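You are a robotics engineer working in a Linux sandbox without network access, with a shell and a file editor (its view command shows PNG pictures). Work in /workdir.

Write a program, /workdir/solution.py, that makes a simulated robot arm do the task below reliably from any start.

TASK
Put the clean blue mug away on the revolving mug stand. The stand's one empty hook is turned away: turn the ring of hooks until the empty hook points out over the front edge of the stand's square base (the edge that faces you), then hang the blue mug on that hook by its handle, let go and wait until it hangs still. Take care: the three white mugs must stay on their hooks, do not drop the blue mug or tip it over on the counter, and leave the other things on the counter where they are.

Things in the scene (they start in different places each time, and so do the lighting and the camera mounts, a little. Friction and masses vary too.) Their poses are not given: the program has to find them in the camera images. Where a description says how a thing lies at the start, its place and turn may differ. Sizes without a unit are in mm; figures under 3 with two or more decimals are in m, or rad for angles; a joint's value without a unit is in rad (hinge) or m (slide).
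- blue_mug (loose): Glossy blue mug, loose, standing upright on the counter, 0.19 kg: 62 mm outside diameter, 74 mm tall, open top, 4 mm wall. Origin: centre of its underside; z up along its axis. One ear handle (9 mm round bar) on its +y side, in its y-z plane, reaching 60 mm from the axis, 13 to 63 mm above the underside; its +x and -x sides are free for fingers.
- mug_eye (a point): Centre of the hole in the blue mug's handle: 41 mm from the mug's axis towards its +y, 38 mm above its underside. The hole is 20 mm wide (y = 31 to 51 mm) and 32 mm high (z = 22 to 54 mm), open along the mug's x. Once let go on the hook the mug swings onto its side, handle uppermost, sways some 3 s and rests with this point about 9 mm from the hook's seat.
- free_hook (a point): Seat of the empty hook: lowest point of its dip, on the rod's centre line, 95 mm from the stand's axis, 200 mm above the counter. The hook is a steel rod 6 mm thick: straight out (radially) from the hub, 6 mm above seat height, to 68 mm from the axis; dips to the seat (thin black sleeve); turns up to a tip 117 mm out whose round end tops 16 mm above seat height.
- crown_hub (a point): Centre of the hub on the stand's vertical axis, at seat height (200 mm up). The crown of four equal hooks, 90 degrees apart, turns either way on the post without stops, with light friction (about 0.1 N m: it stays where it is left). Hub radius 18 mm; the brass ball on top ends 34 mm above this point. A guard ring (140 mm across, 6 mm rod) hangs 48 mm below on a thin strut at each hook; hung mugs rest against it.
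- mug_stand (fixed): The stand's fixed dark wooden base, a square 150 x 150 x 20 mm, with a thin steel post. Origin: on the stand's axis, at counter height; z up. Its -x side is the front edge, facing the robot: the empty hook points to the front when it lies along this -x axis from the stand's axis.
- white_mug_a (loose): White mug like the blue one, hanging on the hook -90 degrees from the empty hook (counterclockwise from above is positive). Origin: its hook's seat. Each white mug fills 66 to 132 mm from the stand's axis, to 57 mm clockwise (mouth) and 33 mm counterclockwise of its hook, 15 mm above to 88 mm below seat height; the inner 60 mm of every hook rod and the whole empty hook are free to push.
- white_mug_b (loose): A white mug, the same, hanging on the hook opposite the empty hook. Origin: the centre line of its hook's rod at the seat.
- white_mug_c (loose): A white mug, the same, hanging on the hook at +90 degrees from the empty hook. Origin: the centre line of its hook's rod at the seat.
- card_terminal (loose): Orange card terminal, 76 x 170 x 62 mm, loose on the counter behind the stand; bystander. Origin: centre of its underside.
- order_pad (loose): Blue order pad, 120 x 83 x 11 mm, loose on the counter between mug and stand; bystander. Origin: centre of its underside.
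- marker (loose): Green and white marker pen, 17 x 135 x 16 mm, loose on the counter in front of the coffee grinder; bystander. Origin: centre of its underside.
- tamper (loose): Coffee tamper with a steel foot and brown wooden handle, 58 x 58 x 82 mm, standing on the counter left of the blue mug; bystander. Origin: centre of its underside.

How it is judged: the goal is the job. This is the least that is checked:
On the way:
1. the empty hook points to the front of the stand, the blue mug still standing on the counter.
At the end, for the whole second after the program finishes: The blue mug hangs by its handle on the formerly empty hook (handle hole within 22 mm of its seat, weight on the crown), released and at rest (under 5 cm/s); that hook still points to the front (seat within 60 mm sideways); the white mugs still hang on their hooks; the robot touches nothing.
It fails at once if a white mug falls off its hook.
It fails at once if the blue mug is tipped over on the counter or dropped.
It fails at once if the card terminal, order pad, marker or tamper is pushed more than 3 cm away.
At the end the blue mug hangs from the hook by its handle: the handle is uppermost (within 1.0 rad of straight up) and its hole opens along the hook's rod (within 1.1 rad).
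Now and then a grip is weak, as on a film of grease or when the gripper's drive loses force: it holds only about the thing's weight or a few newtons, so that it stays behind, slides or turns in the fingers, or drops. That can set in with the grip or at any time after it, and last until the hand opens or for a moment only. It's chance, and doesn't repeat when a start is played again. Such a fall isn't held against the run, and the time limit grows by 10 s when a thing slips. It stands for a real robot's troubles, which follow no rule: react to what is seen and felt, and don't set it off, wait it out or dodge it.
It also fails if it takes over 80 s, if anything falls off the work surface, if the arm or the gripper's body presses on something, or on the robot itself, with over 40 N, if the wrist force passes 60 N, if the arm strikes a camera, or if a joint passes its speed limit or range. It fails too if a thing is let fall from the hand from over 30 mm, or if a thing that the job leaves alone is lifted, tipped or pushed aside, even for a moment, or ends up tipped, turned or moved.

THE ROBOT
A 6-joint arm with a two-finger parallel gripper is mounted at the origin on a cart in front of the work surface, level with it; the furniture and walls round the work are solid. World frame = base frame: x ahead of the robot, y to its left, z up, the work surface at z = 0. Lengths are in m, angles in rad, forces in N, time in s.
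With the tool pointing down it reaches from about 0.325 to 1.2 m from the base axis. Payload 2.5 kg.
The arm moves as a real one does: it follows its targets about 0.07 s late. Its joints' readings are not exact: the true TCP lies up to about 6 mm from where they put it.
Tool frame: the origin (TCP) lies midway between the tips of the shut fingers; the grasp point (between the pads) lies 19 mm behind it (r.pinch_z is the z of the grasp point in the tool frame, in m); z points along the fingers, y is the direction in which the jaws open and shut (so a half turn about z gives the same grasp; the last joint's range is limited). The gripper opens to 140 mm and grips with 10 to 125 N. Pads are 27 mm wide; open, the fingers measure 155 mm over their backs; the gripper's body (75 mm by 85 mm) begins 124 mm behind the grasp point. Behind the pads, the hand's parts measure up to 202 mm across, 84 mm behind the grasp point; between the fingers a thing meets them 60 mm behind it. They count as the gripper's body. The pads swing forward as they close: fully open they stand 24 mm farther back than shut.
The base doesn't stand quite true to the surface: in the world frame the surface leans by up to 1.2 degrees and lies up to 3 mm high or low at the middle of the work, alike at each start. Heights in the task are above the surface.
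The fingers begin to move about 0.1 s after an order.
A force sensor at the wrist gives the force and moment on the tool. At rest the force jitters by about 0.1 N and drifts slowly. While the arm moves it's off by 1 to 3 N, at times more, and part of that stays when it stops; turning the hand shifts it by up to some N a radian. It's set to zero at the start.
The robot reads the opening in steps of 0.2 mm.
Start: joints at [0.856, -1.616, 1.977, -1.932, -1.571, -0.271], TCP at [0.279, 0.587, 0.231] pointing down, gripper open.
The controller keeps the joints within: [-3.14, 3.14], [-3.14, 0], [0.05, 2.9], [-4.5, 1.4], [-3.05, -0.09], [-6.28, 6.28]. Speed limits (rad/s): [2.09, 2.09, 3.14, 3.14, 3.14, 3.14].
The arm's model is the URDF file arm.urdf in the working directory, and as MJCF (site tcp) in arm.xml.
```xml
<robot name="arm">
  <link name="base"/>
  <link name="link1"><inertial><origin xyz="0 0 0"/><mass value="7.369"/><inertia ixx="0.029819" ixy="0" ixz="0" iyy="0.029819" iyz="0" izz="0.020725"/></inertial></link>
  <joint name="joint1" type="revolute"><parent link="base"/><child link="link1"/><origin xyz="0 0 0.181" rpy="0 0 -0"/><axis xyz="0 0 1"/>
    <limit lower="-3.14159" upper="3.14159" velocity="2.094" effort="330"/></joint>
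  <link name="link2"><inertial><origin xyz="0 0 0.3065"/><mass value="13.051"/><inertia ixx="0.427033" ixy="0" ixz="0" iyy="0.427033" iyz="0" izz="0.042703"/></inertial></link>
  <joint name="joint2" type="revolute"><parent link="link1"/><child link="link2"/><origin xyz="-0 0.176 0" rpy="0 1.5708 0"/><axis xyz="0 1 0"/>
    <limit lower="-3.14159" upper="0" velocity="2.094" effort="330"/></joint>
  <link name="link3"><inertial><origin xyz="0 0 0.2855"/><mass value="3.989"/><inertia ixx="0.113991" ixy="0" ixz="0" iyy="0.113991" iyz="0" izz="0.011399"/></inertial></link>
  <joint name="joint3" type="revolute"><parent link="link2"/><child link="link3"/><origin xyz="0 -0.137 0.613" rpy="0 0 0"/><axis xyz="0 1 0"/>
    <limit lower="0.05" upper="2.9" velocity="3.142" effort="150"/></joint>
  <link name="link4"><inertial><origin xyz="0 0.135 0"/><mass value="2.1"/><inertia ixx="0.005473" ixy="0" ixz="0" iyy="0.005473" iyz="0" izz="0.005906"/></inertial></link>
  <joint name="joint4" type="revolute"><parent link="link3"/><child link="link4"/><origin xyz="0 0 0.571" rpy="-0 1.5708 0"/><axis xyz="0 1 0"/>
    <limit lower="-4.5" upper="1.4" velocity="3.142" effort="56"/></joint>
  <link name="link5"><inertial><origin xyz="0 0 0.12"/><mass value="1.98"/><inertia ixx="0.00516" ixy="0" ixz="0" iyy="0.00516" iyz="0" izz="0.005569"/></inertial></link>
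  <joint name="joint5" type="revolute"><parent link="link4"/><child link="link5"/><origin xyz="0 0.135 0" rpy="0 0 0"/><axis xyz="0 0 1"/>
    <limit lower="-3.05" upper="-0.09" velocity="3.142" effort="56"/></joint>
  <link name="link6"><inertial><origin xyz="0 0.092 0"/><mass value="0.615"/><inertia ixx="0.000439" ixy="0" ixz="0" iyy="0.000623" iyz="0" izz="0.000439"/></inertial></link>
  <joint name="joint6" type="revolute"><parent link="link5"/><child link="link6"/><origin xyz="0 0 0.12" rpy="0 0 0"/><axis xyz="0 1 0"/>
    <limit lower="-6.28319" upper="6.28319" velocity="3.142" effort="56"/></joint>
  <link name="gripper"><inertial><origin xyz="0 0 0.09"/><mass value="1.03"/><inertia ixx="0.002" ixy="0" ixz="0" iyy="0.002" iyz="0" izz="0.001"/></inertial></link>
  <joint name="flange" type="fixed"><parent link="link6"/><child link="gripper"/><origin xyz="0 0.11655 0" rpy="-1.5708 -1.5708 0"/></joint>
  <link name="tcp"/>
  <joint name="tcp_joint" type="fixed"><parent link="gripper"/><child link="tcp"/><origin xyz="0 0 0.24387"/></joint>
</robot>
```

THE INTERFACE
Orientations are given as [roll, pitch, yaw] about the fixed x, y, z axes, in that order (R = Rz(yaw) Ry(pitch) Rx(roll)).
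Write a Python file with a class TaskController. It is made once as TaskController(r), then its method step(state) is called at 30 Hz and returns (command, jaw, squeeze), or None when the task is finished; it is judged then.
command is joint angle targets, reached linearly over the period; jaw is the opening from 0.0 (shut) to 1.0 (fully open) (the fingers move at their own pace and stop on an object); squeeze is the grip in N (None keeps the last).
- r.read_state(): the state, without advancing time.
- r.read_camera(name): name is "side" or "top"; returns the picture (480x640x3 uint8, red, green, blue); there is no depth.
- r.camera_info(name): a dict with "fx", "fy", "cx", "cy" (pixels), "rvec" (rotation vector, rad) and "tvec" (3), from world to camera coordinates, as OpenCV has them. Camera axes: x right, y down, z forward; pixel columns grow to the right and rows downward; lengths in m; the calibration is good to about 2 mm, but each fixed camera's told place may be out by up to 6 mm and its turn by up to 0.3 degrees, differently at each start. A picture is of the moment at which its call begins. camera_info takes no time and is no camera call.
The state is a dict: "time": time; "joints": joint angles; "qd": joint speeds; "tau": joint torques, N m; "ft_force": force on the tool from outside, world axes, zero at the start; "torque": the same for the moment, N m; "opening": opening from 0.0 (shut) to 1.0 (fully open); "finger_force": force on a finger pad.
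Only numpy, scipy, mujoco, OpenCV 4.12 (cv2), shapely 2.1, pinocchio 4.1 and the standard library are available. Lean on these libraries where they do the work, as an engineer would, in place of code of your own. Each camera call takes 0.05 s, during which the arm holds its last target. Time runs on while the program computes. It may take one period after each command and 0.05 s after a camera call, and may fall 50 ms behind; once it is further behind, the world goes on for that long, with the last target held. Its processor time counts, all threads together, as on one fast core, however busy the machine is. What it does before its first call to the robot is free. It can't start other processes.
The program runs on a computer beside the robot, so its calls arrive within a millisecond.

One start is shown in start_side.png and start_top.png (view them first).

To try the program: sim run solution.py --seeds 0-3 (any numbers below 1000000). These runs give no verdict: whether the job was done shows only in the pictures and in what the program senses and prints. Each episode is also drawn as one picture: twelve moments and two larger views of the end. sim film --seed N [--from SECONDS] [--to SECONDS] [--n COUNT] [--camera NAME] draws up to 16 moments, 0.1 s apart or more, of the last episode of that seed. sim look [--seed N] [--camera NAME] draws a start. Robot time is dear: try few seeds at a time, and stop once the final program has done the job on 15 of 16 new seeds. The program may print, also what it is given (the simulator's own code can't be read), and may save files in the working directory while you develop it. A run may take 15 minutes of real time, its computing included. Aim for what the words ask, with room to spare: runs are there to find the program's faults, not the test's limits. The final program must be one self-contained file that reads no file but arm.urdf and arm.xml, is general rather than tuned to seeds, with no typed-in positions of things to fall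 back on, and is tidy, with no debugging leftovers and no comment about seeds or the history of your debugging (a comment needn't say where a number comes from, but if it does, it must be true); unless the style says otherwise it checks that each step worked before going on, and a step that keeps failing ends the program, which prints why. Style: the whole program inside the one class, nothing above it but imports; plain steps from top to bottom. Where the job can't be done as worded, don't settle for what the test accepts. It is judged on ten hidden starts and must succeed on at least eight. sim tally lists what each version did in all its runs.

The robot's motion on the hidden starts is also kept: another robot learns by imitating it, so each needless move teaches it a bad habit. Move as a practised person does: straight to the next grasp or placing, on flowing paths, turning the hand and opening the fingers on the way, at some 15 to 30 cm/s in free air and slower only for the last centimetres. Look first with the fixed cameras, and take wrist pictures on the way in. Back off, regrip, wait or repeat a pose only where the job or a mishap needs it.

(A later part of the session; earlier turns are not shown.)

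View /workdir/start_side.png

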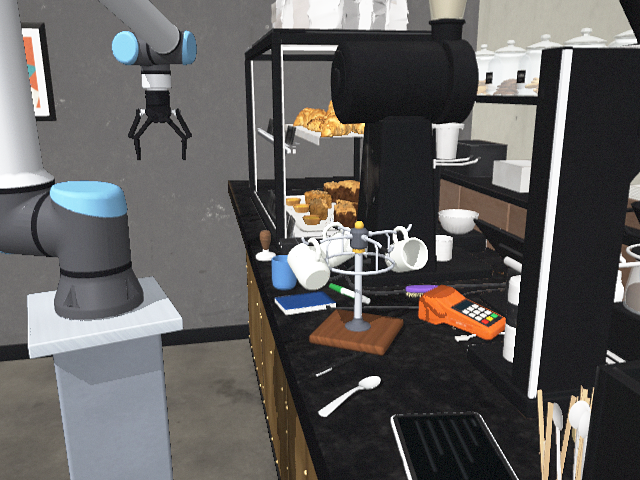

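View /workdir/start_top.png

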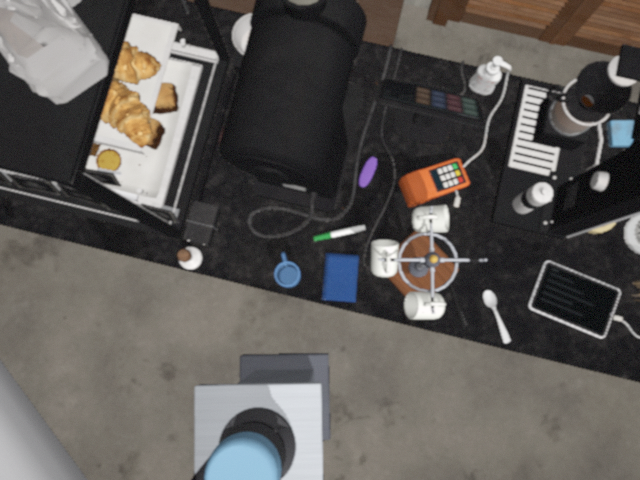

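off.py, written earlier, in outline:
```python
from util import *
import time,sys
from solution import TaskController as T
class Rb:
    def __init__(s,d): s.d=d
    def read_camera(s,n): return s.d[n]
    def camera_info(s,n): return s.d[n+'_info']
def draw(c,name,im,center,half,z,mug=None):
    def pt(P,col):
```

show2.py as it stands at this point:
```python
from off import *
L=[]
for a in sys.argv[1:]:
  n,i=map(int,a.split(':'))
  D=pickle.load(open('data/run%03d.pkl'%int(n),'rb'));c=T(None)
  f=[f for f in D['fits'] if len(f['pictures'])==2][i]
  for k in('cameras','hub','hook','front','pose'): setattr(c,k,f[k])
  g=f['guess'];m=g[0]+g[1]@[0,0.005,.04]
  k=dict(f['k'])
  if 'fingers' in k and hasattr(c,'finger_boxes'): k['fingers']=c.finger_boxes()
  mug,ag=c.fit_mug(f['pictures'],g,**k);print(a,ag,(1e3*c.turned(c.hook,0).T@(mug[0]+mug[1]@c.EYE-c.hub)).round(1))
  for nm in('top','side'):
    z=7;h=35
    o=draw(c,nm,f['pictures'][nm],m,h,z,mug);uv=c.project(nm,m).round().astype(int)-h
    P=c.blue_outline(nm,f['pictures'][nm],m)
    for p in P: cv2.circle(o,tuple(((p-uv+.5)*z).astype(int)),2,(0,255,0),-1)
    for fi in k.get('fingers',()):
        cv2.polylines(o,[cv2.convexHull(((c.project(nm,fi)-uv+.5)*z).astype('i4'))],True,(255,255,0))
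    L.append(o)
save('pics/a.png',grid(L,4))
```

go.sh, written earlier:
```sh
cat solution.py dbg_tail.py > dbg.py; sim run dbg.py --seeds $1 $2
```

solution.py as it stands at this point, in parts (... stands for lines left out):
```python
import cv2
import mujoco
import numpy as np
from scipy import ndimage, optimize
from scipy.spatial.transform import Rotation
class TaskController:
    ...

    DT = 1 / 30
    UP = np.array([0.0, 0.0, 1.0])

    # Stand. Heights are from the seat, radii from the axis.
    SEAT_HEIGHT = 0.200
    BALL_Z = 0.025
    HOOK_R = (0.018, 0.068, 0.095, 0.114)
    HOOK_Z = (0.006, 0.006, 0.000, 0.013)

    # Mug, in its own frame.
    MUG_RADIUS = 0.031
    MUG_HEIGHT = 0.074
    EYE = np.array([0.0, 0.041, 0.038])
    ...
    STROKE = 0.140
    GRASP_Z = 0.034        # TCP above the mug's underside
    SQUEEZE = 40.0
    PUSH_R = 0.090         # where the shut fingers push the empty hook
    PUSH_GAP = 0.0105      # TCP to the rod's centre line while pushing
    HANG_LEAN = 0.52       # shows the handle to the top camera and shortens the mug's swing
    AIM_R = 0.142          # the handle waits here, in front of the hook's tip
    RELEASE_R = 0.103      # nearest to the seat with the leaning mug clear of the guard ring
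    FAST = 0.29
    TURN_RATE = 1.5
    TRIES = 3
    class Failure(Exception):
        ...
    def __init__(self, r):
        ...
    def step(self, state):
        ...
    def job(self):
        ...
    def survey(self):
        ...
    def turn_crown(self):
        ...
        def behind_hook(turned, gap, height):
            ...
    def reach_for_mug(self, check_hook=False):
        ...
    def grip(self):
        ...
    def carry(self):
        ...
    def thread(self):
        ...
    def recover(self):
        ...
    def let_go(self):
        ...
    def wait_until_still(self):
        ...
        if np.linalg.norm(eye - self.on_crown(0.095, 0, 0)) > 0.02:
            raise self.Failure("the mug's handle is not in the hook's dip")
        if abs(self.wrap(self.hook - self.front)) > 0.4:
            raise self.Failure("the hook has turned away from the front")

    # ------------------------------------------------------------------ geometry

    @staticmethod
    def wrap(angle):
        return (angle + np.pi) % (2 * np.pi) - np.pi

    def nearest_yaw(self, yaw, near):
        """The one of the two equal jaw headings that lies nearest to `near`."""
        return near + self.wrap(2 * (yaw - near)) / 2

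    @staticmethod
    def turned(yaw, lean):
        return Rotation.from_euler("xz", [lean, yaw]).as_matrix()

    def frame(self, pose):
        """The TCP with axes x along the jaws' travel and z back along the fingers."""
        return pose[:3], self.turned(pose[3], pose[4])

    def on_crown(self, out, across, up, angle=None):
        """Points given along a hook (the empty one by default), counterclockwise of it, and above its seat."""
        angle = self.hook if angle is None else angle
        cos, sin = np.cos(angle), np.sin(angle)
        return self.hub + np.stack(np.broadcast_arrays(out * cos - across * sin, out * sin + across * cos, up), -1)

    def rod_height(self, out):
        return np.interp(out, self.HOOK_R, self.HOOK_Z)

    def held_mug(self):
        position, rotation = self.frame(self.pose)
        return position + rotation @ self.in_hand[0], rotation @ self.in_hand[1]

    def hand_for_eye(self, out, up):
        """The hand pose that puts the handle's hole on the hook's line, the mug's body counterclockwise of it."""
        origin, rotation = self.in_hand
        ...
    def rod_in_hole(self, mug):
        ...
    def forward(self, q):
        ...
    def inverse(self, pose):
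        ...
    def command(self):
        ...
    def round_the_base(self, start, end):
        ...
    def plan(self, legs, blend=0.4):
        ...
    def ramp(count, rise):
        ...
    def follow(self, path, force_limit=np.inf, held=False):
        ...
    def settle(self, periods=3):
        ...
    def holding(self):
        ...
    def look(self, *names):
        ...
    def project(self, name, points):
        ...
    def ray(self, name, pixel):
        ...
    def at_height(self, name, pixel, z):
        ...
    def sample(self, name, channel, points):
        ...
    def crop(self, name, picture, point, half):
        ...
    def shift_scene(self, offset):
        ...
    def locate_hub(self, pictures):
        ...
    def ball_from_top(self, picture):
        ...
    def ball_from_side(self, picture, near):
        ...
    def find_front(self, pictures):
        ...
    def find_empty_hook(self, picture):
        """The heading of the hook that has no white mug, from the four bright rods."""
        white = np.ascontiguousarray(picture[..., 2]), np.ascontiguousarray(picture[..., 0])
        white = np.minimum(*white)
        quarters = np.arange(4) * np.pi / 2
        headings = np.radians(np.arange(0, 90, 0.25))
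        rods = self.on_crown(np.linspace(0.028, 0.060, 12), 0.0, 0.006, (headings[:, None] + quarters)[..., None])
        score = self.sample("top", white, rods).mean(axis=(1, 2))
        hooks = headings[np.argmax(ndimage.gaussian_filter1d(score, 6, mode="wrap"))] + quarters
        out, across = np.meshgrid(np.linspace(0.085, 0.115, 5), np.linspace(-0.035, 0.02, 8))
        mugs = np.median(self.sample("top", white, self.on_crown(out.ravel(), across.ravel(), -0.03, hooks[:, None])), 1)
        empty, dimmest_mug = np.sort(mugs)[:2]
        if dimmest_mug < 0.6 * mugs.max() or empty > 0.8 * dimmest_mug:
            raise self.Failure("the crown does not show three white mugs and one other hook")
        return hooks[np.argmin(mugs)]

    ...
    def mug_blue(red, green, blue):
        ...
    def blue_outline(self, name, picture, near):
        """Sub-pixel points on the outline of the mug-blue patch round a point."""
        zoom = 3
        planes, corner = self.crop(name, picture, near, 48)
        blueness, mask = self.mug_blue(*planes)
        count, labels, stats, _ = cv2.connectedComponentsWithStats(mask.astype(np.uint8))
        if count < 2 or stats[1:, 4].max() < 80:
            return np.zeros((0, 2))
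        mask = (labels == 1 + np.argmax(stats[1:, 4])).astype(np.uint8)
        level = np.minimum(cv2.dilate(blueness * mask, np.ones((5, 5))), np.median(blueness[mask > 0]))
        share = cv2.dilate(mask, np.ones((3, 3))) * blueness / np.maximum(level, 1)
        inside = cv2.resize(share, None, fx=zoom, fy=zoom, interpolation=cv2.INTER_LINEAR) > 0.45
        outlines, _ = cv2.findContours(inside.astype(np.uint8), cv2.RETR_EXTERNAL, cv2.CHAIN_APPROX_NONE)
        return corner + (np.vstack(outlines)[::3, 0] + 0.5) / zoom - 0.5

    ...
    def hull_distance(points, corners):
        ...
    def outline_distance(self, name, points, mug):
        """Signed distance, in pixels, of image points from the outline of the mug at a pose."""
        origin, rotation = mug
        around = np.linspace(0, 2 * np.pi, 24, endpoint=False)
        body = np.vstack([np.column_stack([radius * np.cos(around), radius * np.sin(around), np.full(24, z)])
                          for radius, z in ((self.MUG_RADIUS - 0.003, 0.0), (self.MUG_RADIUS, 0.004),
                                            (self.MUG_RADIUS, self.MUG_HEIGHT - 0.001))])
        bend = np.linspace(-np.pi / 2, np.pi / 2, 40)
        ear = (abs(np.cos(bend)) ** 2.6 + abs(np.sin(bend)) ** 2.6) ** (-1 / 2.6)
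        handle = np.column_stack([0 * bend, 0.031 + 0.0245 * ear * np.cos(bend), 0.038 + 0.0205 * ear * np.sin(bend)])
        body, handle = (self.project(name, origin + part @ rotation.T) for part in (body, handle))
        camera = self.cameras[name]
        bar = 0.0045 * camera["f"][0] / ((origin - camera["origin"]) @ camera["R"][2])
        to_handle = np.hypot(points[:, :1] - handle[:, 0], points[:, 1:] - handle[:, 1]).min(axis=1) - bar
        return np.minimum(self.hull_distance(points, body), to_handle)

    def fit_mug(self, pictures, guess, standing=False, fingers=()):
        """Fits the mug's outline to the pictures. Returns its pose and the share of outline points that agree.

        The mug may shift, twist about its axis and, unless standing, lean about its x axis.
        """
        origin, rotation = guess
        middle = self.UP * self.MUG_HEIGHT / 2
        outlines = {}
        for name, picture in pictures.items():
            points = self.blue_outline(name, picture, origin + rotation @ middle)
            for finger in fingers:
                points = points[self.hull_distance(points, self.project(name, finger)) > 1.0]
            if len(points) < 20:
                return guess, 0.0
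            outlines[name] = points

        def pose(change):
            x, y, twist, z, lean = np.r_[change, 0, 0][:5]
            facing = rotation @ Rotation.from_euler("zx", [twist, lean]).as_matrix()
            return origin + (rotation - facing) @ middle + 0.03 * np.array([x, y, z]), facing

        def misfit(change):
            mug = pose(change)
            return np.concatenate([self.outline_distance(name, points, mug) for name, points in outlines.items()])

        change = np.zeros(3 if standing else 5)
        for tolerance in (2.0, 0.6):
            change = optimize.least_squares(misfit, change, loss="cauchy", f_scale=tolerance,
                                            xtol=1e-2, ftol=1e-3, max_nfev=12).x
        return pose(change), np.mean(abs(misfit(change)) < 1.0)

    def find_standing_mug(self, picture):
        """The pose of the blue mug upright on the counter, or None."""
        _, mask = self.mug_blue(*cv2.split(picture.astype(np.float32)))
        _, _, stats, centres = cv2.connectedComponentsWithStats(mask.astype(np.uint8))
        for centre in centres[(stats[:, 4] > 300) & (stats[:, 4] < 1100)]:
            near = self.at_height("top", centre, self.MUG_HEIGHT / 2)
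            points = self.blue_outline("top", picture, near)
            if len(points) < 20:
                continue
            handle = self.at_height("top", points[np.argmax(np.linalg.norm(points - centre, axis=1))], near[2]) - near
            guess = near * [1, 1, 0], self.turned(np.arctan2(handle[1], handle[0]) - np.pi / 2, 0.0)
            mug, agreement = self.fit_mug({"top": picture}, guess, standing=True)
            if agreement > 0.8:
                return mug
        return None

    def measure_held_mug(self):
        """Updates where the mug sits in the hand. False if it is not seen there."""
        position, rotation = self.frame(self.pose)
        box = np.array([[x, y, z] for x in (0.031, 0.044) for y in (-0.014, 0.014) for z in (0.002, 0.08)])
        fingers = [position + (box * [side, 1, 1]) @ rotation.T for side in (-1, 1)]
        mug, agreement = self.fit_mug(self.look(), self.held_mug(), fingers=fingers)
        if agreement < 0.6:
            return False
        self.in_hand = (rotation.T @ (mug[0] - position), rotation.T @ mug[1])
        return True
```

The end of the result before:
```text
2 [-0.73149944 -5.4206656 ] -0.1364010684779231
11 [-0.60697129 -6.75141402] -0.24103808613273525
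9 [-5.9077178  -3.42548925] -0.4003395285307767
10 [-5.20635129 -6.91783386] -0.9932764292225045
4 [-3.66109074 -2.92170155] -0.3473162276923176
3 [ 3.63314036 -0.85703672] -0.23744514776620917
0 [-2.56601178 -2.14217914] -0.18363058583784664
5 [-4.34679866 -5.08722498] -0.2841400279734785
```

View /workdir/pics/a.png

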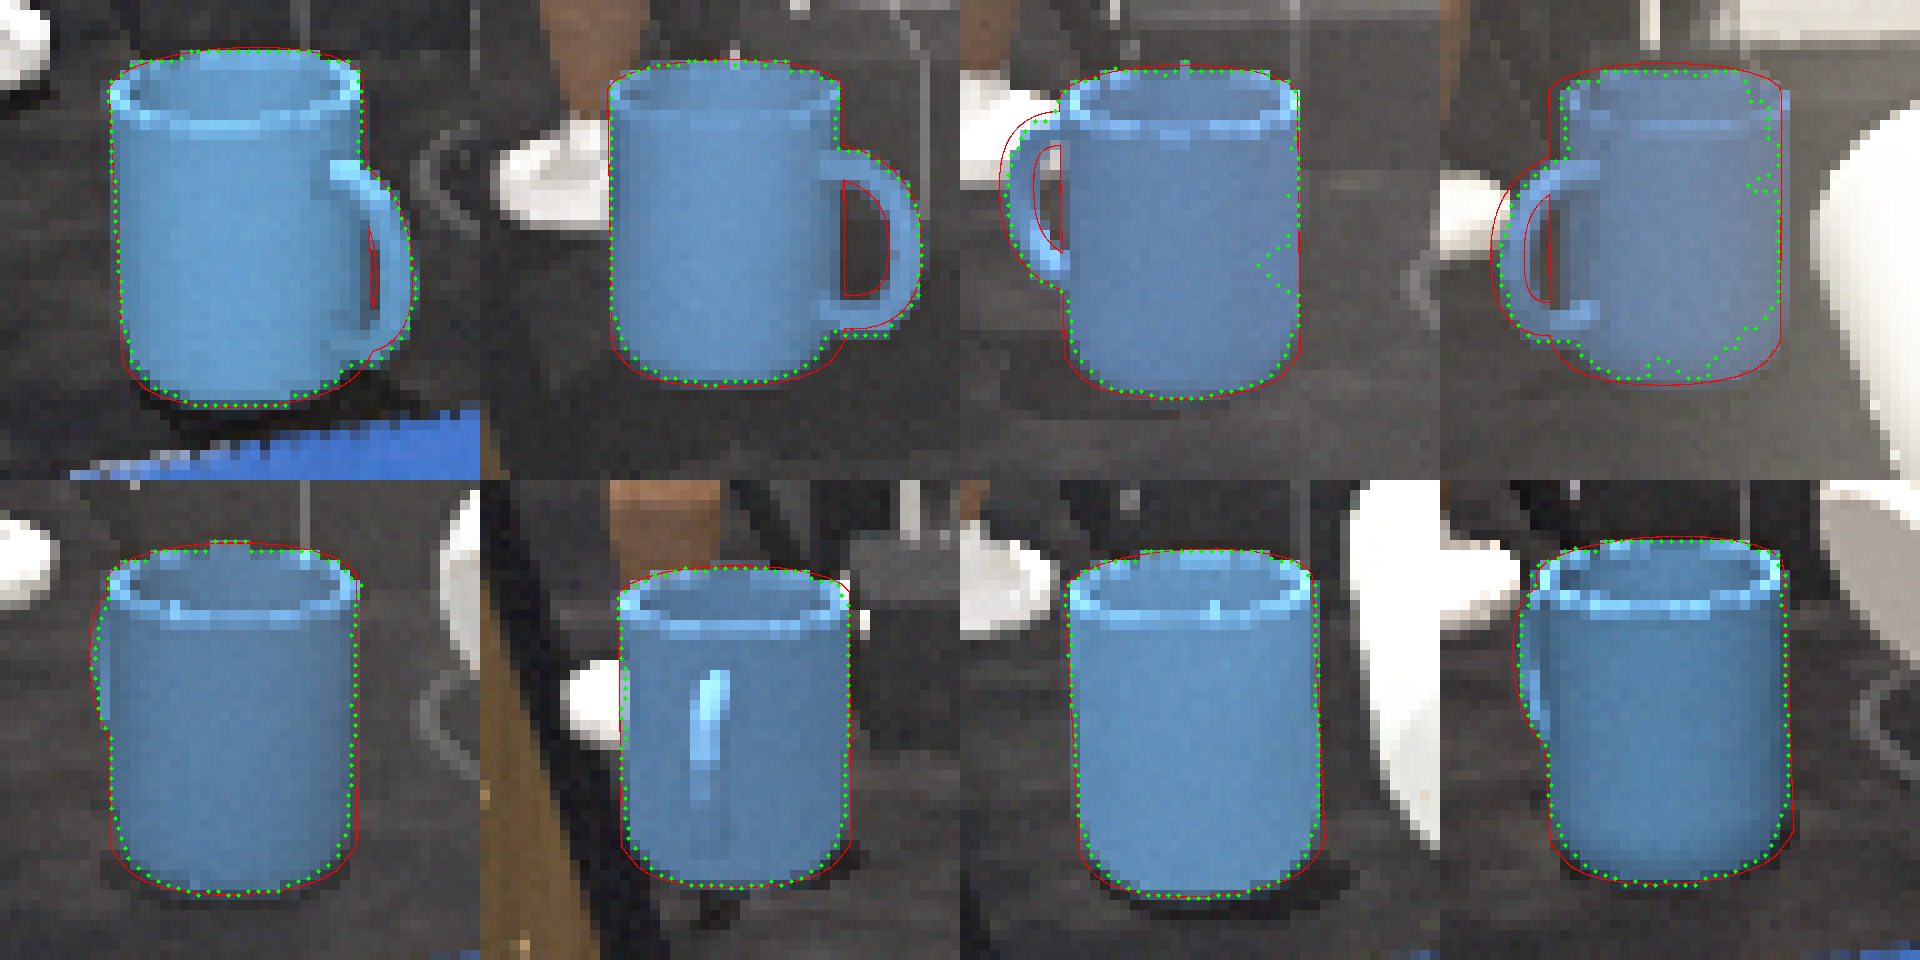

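```bash
cd /workdir; python3 - <<'E'
from off import *
for n in range(16):
    d=load(n);c=T(Rb(d));c.survey()
    out=[]
    for nm in('top','side'):
      for P in (c.mug[0]+[0,0,.05],np.array([.41,-.21,.01])):
        u,v=c.project(nm,P).astype(int);p=d[nm][v-3:v+4,u-5:u+6].reshape(-1,3).mean(0);out.append('%s %.2f'%(p.round(),(p[1]-p[0])/(p[2]-p[0])))
    print(n,*out)
E
```

```text
0 [117. 159. 189.] 0.58 [ 58.  91. 144.] 0.39 [ 99. 146. 189.] 0.52 [ 76. 128. 220.] 0.36
1 [109. 153. 180.] 0.62 [ 55.  88. 136.] 0.40 [ 85. 130. 166.] 0.56 [ 57.  99. 167.] 0.38
2 [ 72. 103. 126.] 0.58 [ 54.  87. 139.] 0.38 [103. 159. 204.] 0.55 [ 68. 117. 203.] 0.37
3 [127. 170. 205.] 0.54 [ 58.  92. 148.] 0.38 [ 97. 139. 175.] 0.53 [ 80. 134. 225.] 0.37
4 [129. 180. 216.] 0.59 [ 63. 104. 165.] 0.40 [ 90. 127. 162.] 0.51 [ 76. 122. 207.] 0.36
5 [139. 189. 223.] 0.60 [ 63. 102. 160.] 0.40 [ 84. 128. 166.] 0.53 [ 78. 132. 225.] 0.37
6 [121. 167. 204.] 0.55 [ 65.  98. 158.] 0.36 [ 83. 127. 175.] 0.48 [ 60. 108. 196.] 0.35
7 [131. 179. 216.] 0.57 [ 59.  96. 156.] 0.39 [117. 150. 181.] 0.52 [ 82. 147. 240.] 0.41
8 [135. 181. 210.] 0.62 [ 64. 101. 156.] 0.40 [245. 242. 236.] 0.28 [ 81. 118. 189.] 0.35
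9 [103. 142. 178.] 0.53 [ 58.  95. 152.] 0.39 [101. 133. 172.] 0.45 [ 89. 136. 225.] 0.34
10 [104. 138. 174.] 0.48 [ 62.  91. 141.] 0.36 [110. 134. 165.] 0.44 [ 97. 113. 153.] 0.29
11 [ 71. 101. 128.] 0.52 [ 51.  83. 136.] 0.37 [103. 147. 192.] 0.50 [ 68. 100. 164.] 0.34
12 [133. 185. 219.] 0.60 [ 56.  92. 150.] 0.38 [ 76. 116. 151.] 0.53 [ 70. 125. 217.] 0.37
13 [122. 165. 204.] 0.52 [ 60.  92. 143.] 0.38 [ 94. 138. 188.] 0.46 [ 72. 123. 216.] 0.35
14 [109. 149. 181.] 0.56 [ 59.  92. 146.] 0.38 [ 90. 134. 173.] 0.53 [ 56.  96. 165.] 0.37
15 [127. 167. 201.] 0.54 [ 71. 103. 159.] 0.37 [ 88. 130. 174.] 0.49 [ 62. 111. 191.] 0.38
```

```bash
cd /workdir; python3 - <<'E'
s=open('solution.py').read()
a=s.index("    @staticmethod\n    def mug_blue"); b=s.index("        level = np.minimum")
s=s[:a]+'''    @staticmethod
    def is_blue(red, green, blue):
        return (blue > red + 25) & (blue > green + 5)

    def blue_outline(self, name, picture, near):
        """Sub-pixel points on the outline of the blue patch at a point."""
        zoom = 3
        (red, green, blue), corner = self.crop(name, picture, near, 48)
        blueness, mask = blue - red, self.is_blue(red, green, blue)
        middle = tuple(int(value) for value in self.project(name, near) - corner)
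        core = mask & (cv2.circle(np.zeros(mask.shape, np.uint8), middle, 12, 1, -1) > 0)
        if core.sum() < 40:
            return np.zeros((0, 2))
        # The order pad's blue holds less green than the mug's.
        hue = cv2.blur(green - red, (3, 3)) / np.maximum(cv2.blur(blueness, (3, 3)), 1)
        mask &= hue > np.median(hue[core]) - 0.11
        _, labels = cv2.connectedComponents(mask.astype(np.uint8))
        mask = (labels == np.bincount(labels[core & mask]).argmax()).astype(np.uint8)
'''+s[b:]
s=s.replace("> 0.45\n","> 0.42\n")
s=s.replace('''((self.MUG_RADIUS - 0.003, 0.0), (self.MUG_RADIUS, 0.004),
                                            (self.MUG_RADIUS, self.MUG_HEIGHT - 0.001))])''','self.MUG_PROFILE])')
s=s.replace("    EYE = np","    MUG_PROFILE = ((0.026, 0.0), (0.0295, 0.004), (0.0305, 0.012), (0.031, 0.0725))  # (radius, z)\n    EYE = np")
s=s.replace("self.project(name, finger)) > 1.0]","self.project(name, finger)) > 2.5]")
a=s.index("        _, mask = self.mug_blue"); b=s.index("    def measure_held_mug")
s=s[:a]+'''        mask = self.is_blue(*cv2.split(picture.astype(np.int16))).astype(np.uint8)
        cores = cv2.distanceTransform(mask, cv2.DIST_L2, 5) > 9
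        _, _, stats, centres = cv2.connectedComponentsWithStats(cores.astype(np.uint8))
        best, best_agreement = None, 0.8
        for centre in centres[stats[:, 4] < 250]:
            near = self.at_height("top", centre, self.MUG_HEIGHT / 2)
            points = self.blue_outline("top", picture, near)
            if len(points) < 20:
                continue
            handle = self.at_height("top", points[np.argmax(np.linalg.norm(points - centre, axis=1))], near[2]) - near
            guess = near * [1, 1, 0], self.turned(np.arctan2(handle[1], handle[0]) - np.pi / 2, 0.0)
            mug, agreement = self.fit_mug({"top": picture}, guess, standing=True)
            if agreement > best_agreement:
                best, best_agreement = mug, agreement
        return best

    def finger_boxes(self):
        position, rotation = self.frame(self.pose)
        box = np.array([[x, y, z] for x in (0.030, 0.044) for y in (-0.014, 0.014) for z in (0.002, 0.08)])
        return [position + (box * [side, 1, 1]) @ rotation.T for side in (-1, 1)]

'''+s[b:]
a=s.index("        box = np.array([[x, y, z] for x in (0.031"); b=s.index("        if agreement < 0.6")
s=s[:a]+"        mug, agreement = self.fit_mug(self.look(), self.held_mug(), fingers=self.finger_boxes())\n"+s[b:]
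open('solution.py','w').write(s)
E
OMP_NUM_THREADS=1 python3 off.py | cut -c1-130; python3 show2.py 0:0 0:1 0:2 0:3
```

View /workdir/pics/a.png

```text
  agree 0.34  agree 0.74
0:0 0.8524590163934426 [142.3   6.1  22.3]
0:1 0.7642276422764228 [103.7   3.9   1.2]
0:2 0.8583333333333333 [142.3   5.5  22.1]
0:3 0.7661290322580645 [103.9   3.4   0.5]
Traceback (most recent call last):
  File "/workdir/off.py", line 31, in <module>
    t=time.process_time();c.survey();t=time.process_time()-t
                          ~~~~~~~~^^
  File "/workdir/solution.py", line 104, in survey
    raise self.Failure("no blue mug is standing on the counter")
solution.TaskController.Failure: no blue mug is standing on the counter
```

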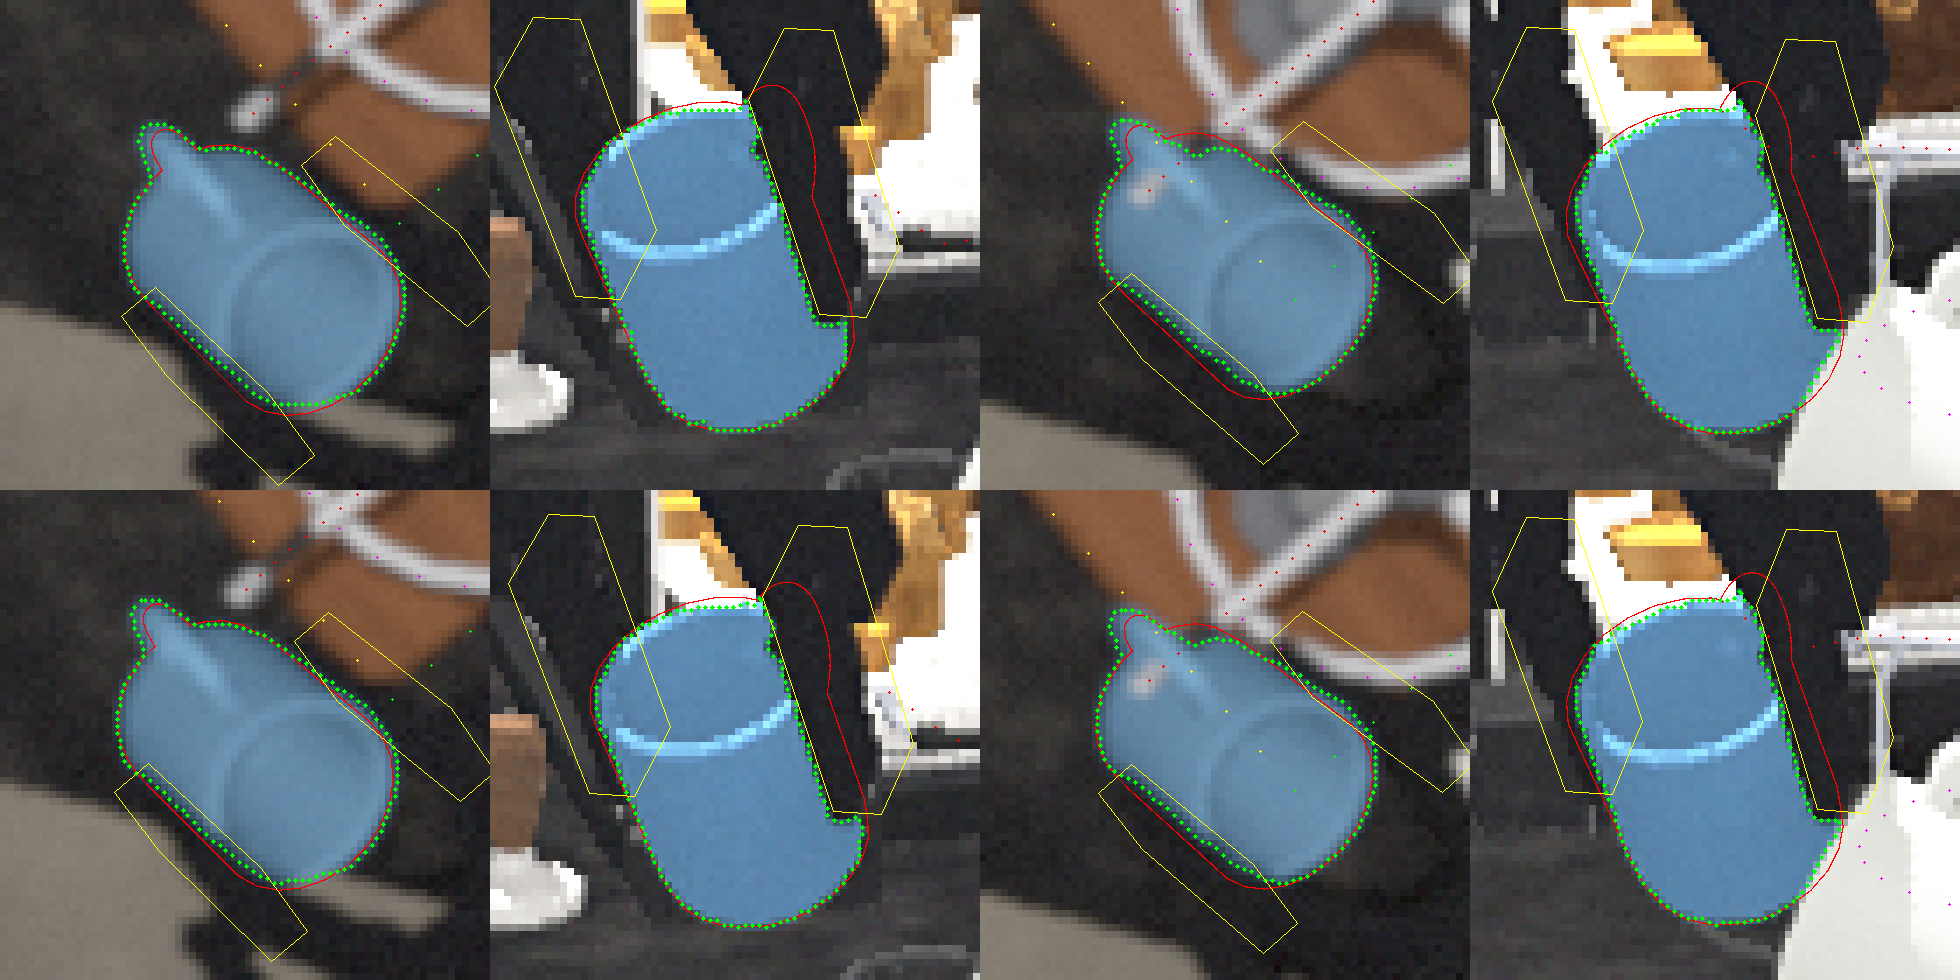

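```bash
cd /workdir; cat > hub.py <<'E'
from off import *
D=pickle.load(open('data/run000.pkl','rb'));c=T(None);L=[]
for f in D['fits']:
    for k in('cameras','hub','hook','front','pose'): setattr(c,k,f[k])
    p=f['pictures'];b=c.ball_from_top(p['top'])
    print(b.round(2),c.project('top',c.hub+[0,0,.025]).round(2),np.degrees([c.hook,c.find_empty_hook(p['top'])]),c.ball_from_side(p['side'],c.hub+[0,0,.025]) if 'side' in p else '',c.project('side',c.hub+[0,0,.025]))
for f in D['fits'][:2]:
    for k in('cameras','hub','hook','front','pose'): setattr(c,k,f[k])
    L.append(draw(c,'top',f['pictures']['top'],c.hub,60,8))
save('pics/a.png',grid(L,2))
E
python3 hub.py
```

View /workdir/pics/a.png

```text
[450.39 266.18] [450.39 266.18] [248.5 248.5]  [362.125 227.625]
[450.37 266.12] [450.39 266.18] [129.5 129.5] [361.875 227.625] [362.125 227.625]
[450.4  266.12] [450.39 266.18] [129.5 129.5] [362.125 227.625] [362.125 227.625]
[450.39 266.13] [450.39 266.18] [129.5 129.5] [362.125 227.625] [362.125 227.625]
[450.39 266.12] [450.39 266.18] [129.5 129.5] [362.125 227.625] [362.125 227.625]
[450.39 266.13] [450.39 266.18] [129.5 129.5] [362.125 227.625] [362.125 227.625]
[450.4  266.13] [450.39 266.18] [129.5 129.5] [362.125 227.625] [362.125 227.625]
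```

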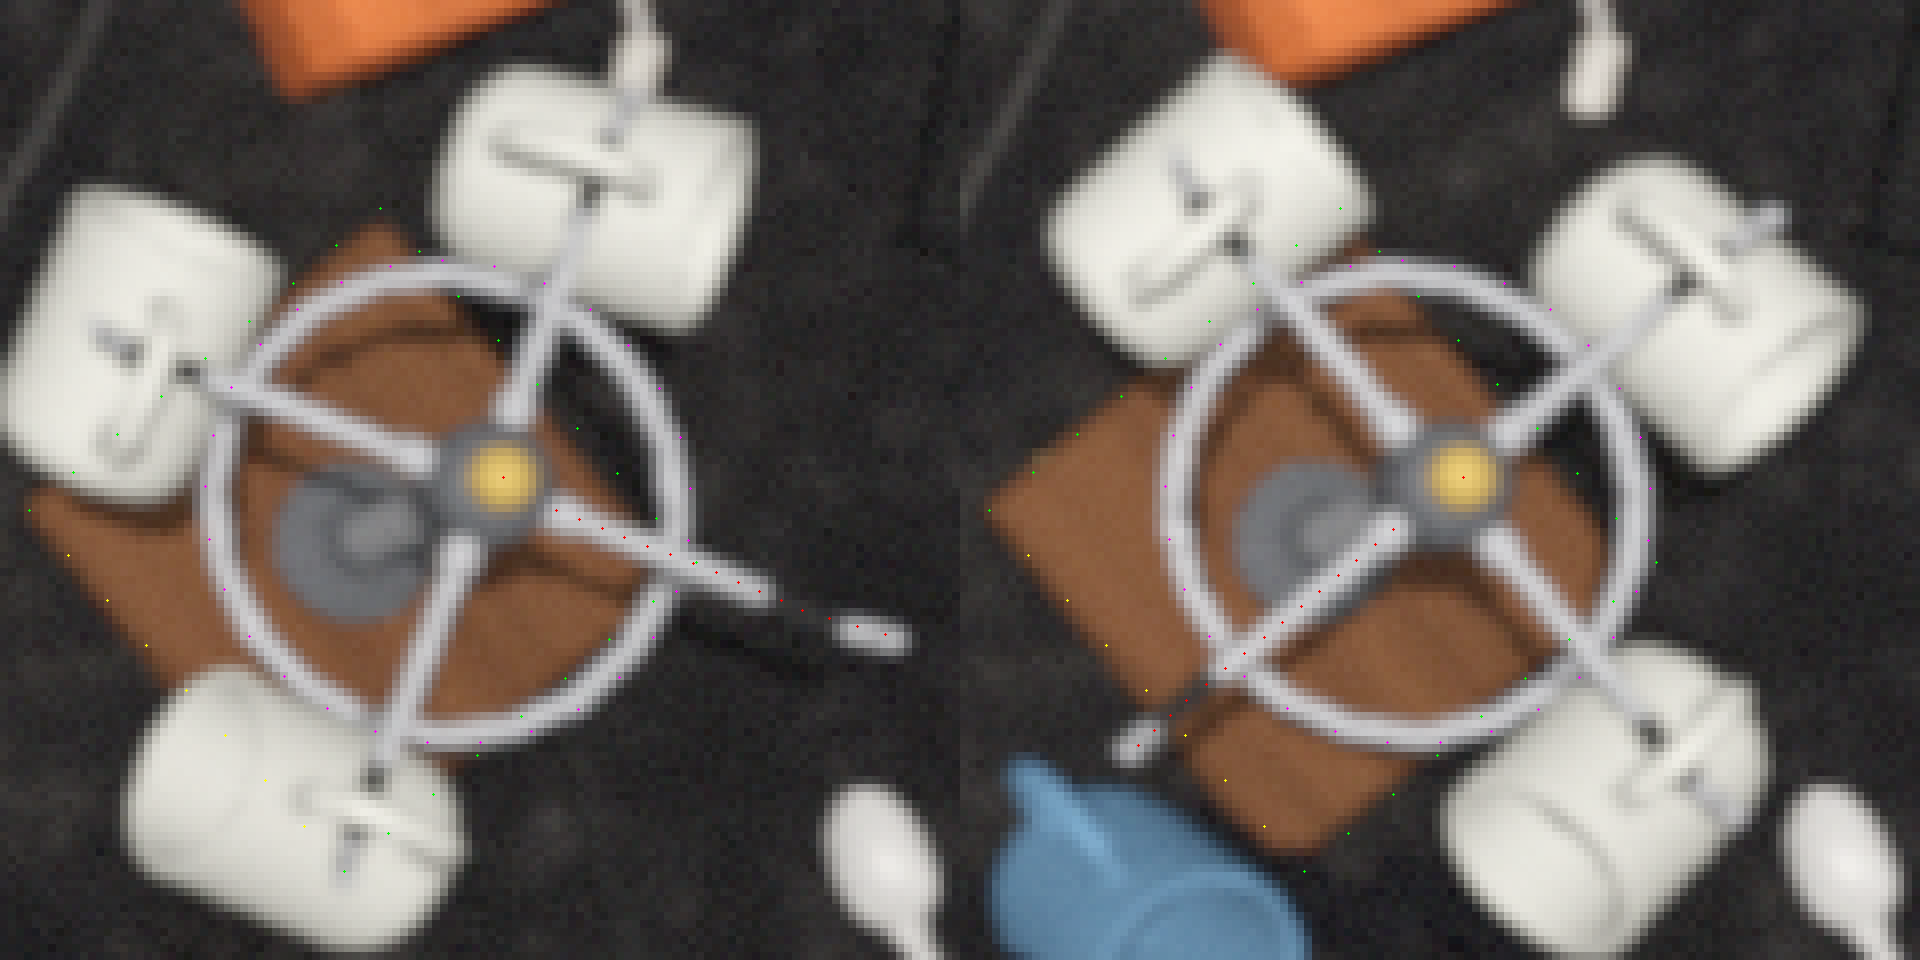

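```bash
cd /workdir; python3 - <<'E'
s=open('solution.py').read()
s=s.replace('''        level = np.minimum(cv2.dilate(blueness * mask, np.ones((5, 5))), np.median(blueness[mask > 0]))
        share = cv2.dilate(mask, np.ones((3, 3))) * blueness / np.maximum(level, 1)
''','''        # Blurred edges mix in linear light, so the half-way level is taken there.
        light = (blue / 255) ** 2.2 - (red / 255) ** 2.2
        level = np.minimum(cv2.dilate(light * mask, np.ones((5, 5))), np.median(light[mask > 0]))
        share = cv2.dilate(mask, np.ones((3, 3))) * light / np.maximum(level, 0.01)
''').replace("> 0.42\n","> 0.4\n")
s=s.replace("blueness, mask = blue - red, self.is_blue(red, green, blue)","mask = self.is_blue(red, green, blue)").replace("cv2.blur(blueness, (3, 3))","cv2.blur(blue - red, (3, 3))")
s=s.replace('''        white = np.ascontiguousarray(picture[..., 2]), np.ascontiguousarray(picture[..., 0])
        white = np.minimum(*white)
''','''        white = np.minimum(picture[..., 0], picture[..., 2])
''')
s=s.replace('''        return hooks[np.argmin(mugs)]
''','''        headings = hooks[np.argmin(mugs)] + np.radians(np.arange(-3, 3.01, 0.1))
        out = np.r_[np.linspace(0.055, 0.080, 6), np.linspace(0.109, 0.115, 6)]
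        score = self.sample("top", white, self.on_crown(out, 0.0, self.rod_height(out), headings[:, None])).mean(axis=1)
        return np.average(headings, weights=np.maximum(score - 0.8 * score.max(), 0))
''')
s=s.replace("0.095, 0.114)","0.095, 0.116)")
open('solution.py','w').write(s)
E
OMP_NUM_THREADS=1 python3 off.py | cut -c1-130; python3 hub.py; python3 show2.py 0:0 0:1 0:2 0:3
```

View /workdir/pics/a.png

```text
  agree 0.48  agree 1.000 t0.054 [ 0.4541 -0.4286  0.1982] front 130.7 hook 248.1 rel -6.0 [ 0.441 -0.06   0.   ] [ 1.7 -0.6  2.1]
  agree 0.29  agree 0.931 t0.047 [ 0.4404 -0.377   0.1975] front 144.9 hook 236.7 rel 5.5 [0.464 0.053 0.   ] [-4.5  3.2  1.7]
  agree 0.33  agree 0.882 t0.055 [ 0.4482 -0.4332  0.2018] front 130.5 hook 191.4 rel -5.5 [ 0.439 -0.097  0.   ] [ 1.9 -1.5 -1.3]
  agree 0.33  agree 0.943 t0.048 [ 0.4197 -0.428   0.1993] front 137.4 hook 209.0 rel 3.0 [ 0.435  0.054 -0.   ] [ 1.3 -0.5  0.9]
  agree 0.39  agree 1.004 t0.048 [ 0.4551 -0.4063  0.1986] front 128.7 hook 201.4 rel -9.5 [ 0.444 -0.07   0.   ] [-2.7  2.   0.8]
  agree 0.53  agree 0.995 t0.054 [ 0.4507 -0.3874  0.2021] front 132.8 hook 194.0 rel -6.5 [ 0.45  -0.061  0.   ] [-0.  -0.5 -2. ]
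  agree 0.52  agree 0.996 t0.052 [ 0.4411 -0.418   0.2022] front 134.5 hook 220.2 rel -2.0 [ 0.442 -0.065  0.   ] [ 0.6 -1.  -2. ]
  agree 0.40  agree 0.997 t0.050 [ 0.4434 -0.3813  0.2011] front 135.3 hook 260.2 rel -4.0 [ 0.454 -0.014  0.   ] [ 3.  -1.9 -0.5]
  agree 0.48  agree 0.988 t0.050 [ 0.4318 -0.3818  0.1991] front 141.5 hook 230.6 rel 3.0 [ 0.463 -0.031  0.   ] [-1.4  1.   0.6]
  agree 0.50  agree 0.949 t0.043 [ 0.4794 -0.4323  0.1988] front 143.0 hook 277.8 rel 5.0 [ 0.459 -0.024  0.   ] [ 4.2 -2.1  2.2]
  agree 0.36  agree 0.9910 t0.051 [ 0.4579 -0.4215  0.2015] front 133.9 hook 260.2 rel -3.5 [0.491 0.049 0.   ] [ 0.8 -0.8 -1.2]
  agree 0.49  agree 1.0011 t0.055 [ 0.4433 -0.4341  0.2027] front 129.1 hook 196.9 rel -6.5 [0.446 0.023 0.   ] [-2.6  0.8 -3.2]
  agree 0.34  agree 0.9812 t0.049 [ 0.4245 -0.3755  0.1998] front 130.5 hook 198.0 rel -8.0 [ 0.44  -0.033  0.   ] [ 2.3 -1.1  0.5
  agree 0.51  agree 0.9913 t0.050 [ 0.4431 -0.4322  0.2002] front 133.7 hook 229.8 rel -2.0 [ 0.431 -0.097  0.   ] [ 1.2 -0.7  0.1
  agree 0.43  agree 0.9814 t0.061 [ 0.4529 -0.4107  0.1983] front 144.3 hook 262.0 rel 6.5 [0.475 0.068 0.   ] [0.1 0.4 1.7]
  agree 0.47  agree 0.8215 t0.052 [ 0.4473 -0.3862  0.1987] front 128.2 hook 215.6 rel -11.0 [0.452 0.053 0.   ] [0.4 0.1 1.3]
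[450.39 266.18] [450.39 266.18] [248.5        248.07564166]  [362.125 227.625]
[450.37 266.12] [450.39 266.18] [129.5        129.27778938] [361.875 227.625] [362.125 227.625]
[450.4  266.12] [450.39 266.18] [129.5       129.2370201] [362.125 227.625] [362.125 227.625]
[450.39 266.13] [450.39 266.18] [129.5        129.25794273] [362.125 227.625] [362.125 227.625]
[450.39 266.12] [450.39 266.18] [129.5        129.24855231] [362.125 227.625] [362.125 227.625]
[450.39 266.13] [450.39 266.18] [129.5        129.27934917] [362.125 227.625] [362.125 227.625]
[450.4  266.13] [450.39 266.18] [129.5        129.23651894] [362.125 227.625] [362.125 227.625]
0:0 0.9180327868852459 [143.2   3.8  20.5]
0:1 0.7704918032786885 [104.4   0.9  -0.8]
0:2 0.907563025210084 [143.3   3.8  20.7]
0:3 0.7540983606557377 [104.4   0.4  -1.5]
```

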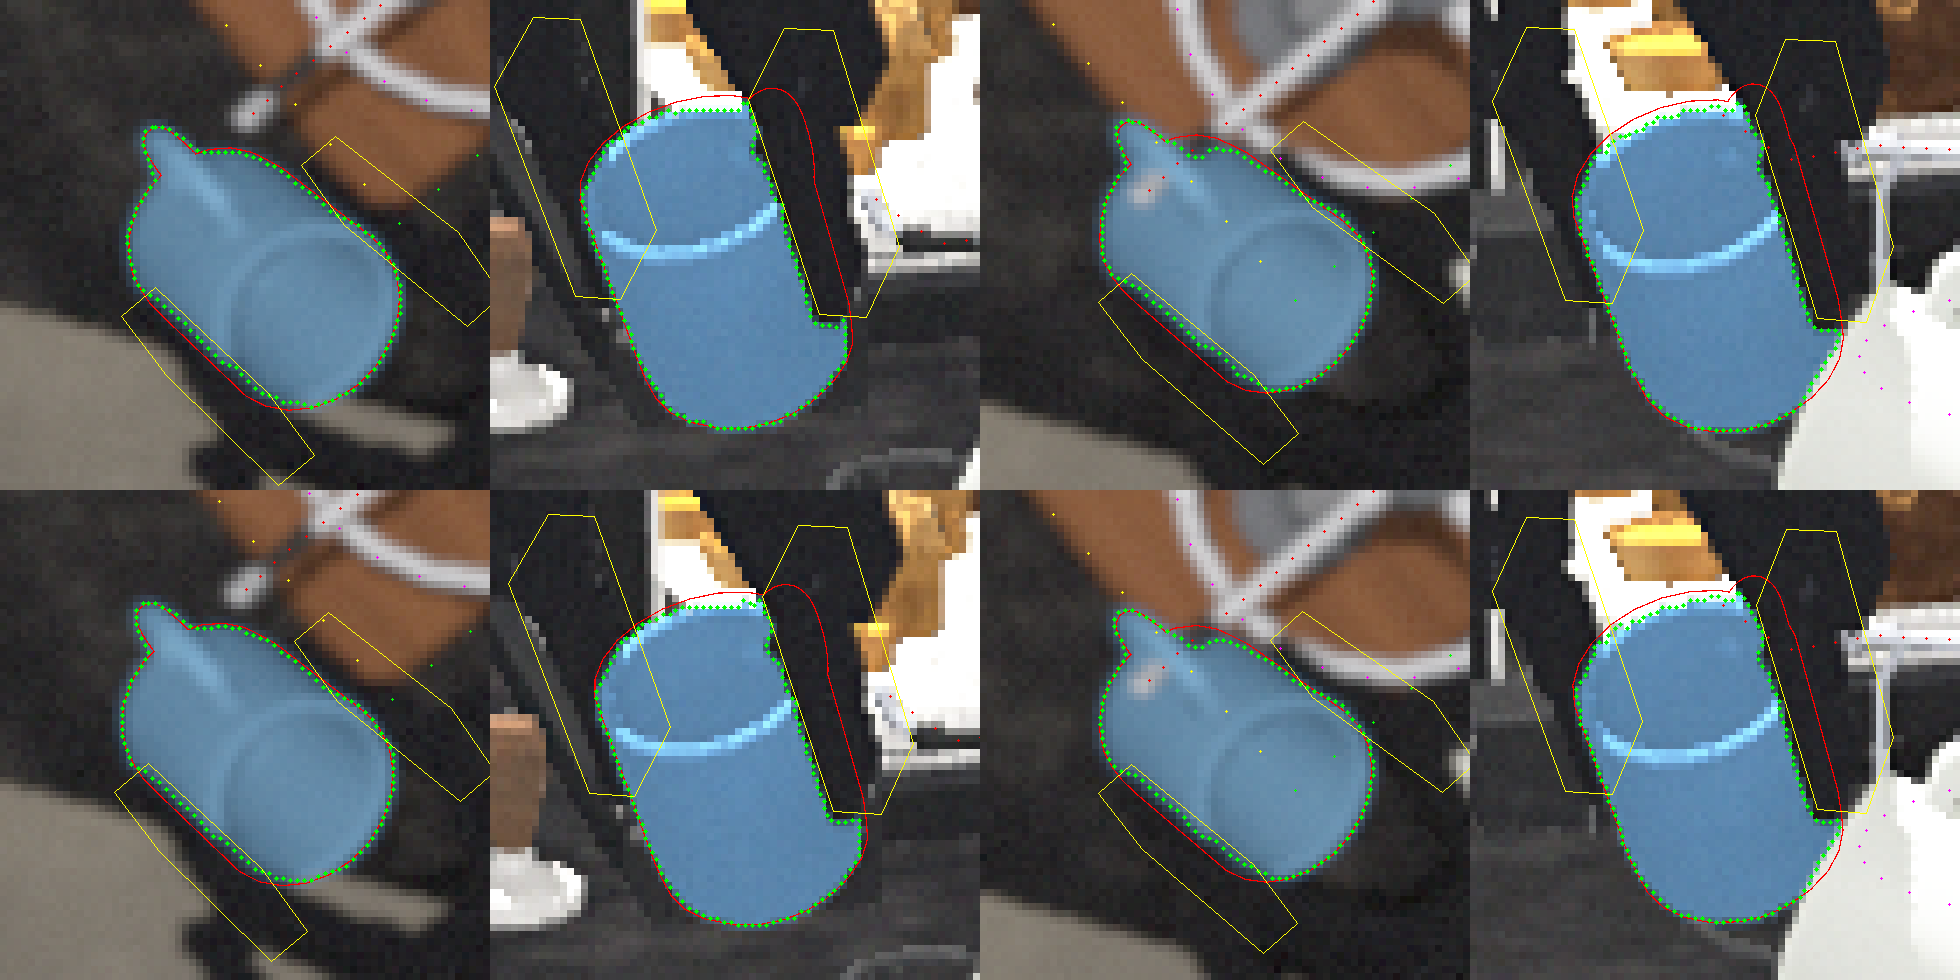

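```bash
cd /workdir; sed -i 's/best, best_agreement = None, 0.8/best, best_agreement = None, 0.68/' solution.py; for s in 0 1 2 3; do bash go.sh $s-$s; done
```

```text
seed 0: ran (19.43 s)
  peaks (forces smoothed over 0.04 s; joint_speed as a share of its limit): {'wrist_N': 9.77, 'joint_speed': 0.52}
  printed:
      hook-front 117.4
      0.00 fit 1.00 d_eye [ 1.4 -0.5  0. ] rot [0.  0.  0.2] eye [-376.5 -138.1 -160.2]
    0.00 turn_crown
    7.27 reach_for_mug
      hook-front -1.4
    10.02 grip
    10.35 carry
    12.58 thread
      12.68 fit 0.95 d_eye [ 1.5  2.1 -4.8] rot [-3.7 -0.  -0. ] eye [143.5   2.1  15.2]
      14.12 fit 0.81 d_eye [1.1 1.  0.9] rot [ 1.3 -0.   0.8] eye [ 1.041e+02  1.000e+00 -1.000e-01]
    14.12 let_go
    15.35 wait_until_still
      hook-front -0.1
      17.98 fit 0.80 d_eye [ 0.3 -2.4 -0.9] rot [ 1.   0.  -4.9] eye [97.3 -2.4 -7.9]
    The blue mug hangs on the front hook after 18.0 s.
    17.98 end
    run 1
seed 0 drawn, picture: /workdir/pics/film_18_0.png
1 run
seed 1: ran (19.5 s)
  peaks (forces smoothed over 0.04 s; joint_speed as a share of its limit): {'wrist_N': 9.41, 'joint_speed': 0.4}
  printed:
      hook-front 91.7
      0.00 fit 0.93 d_eye [1.4 0.3 0. ] rot [ 0.   0.  -1.2] eye [-393.2 -251.7 -159.5]
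    0.00 turn_crown
    6.67 reach_for_mug
      hook-front -3.0
    9.72 grip
    10.05 carry
    12.58 thread
      12.68 fit 0.92 d_eye [ 2.5  6.2 -2.6] rot [-4.3 -0.  -0.6] eye [144.5   6.2  17.4]
      14.18 fit 0.86 d_eye [0.3 3.3 2.9] rot [ 6.5  0.1 -1.3] eye [103.3   3.3   1.8]
    14.18 let_go
    15.42 wait_until_still
      hook-front -0.2
      18.05 fit 0.78 d_eye [ 0.4 -2.3 -0.5] rot [ 1.5  0.1 -4.5] eye [97.4 -2.3 -7.5]
    The blue mug hangs on the front hook after 18.1 s.
    18.05 end
    run 2
seed 1 drawn, picture: /workdir/pics/film_19_1.png
1 run
seed 2: ran (11.38 s)
  peaks (forces smoothed over 0.04 s; joint_speed as a share of its limit): {'wrist_N': 9.12, 'joint_speed': 0.62}
  printed:
      hook-front 60.9
      0.00 fit 0.88 d_eye [ 0.6 -1.3  0. ] rot [0. 0. 2.] eye [ -61.  -291.  -163.8]
    0.00 turn_crown
    6.23 reach_for_mug
      hook-front -3.1
    8.92 grip
    9.25 carry
    Stopped at 10.1 s: the path is out of the arm's reach
    10.08 end
    run 3
seed 2 drawn, picture: /workdir/pics/film_20_2.png
1 run
seed 3: ran (11.85 s)
  peaks (forces smoothed over 0.04 s; joint_speed as a share of its limit): {'wrist_N': 10.54, 'joint_speed': 0.48}
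  printed:
      hook-front 71.6
      0.00 fit 0.94 d_eye [1.7 1.  0. ] rot [ 0.  0. -0.] eye [-211.9 -393.2 -161.3]
    0.00 turn_crown
    6.47 reach_for_mug
      hook-front 1.9
    9.62 grip
    9.95 carry
    Stopped at 10.6 s: recover
    10.55 end
    run 4
seed 3 drawn, picture: /workdir/pics/film_21_3.png
1 run
```

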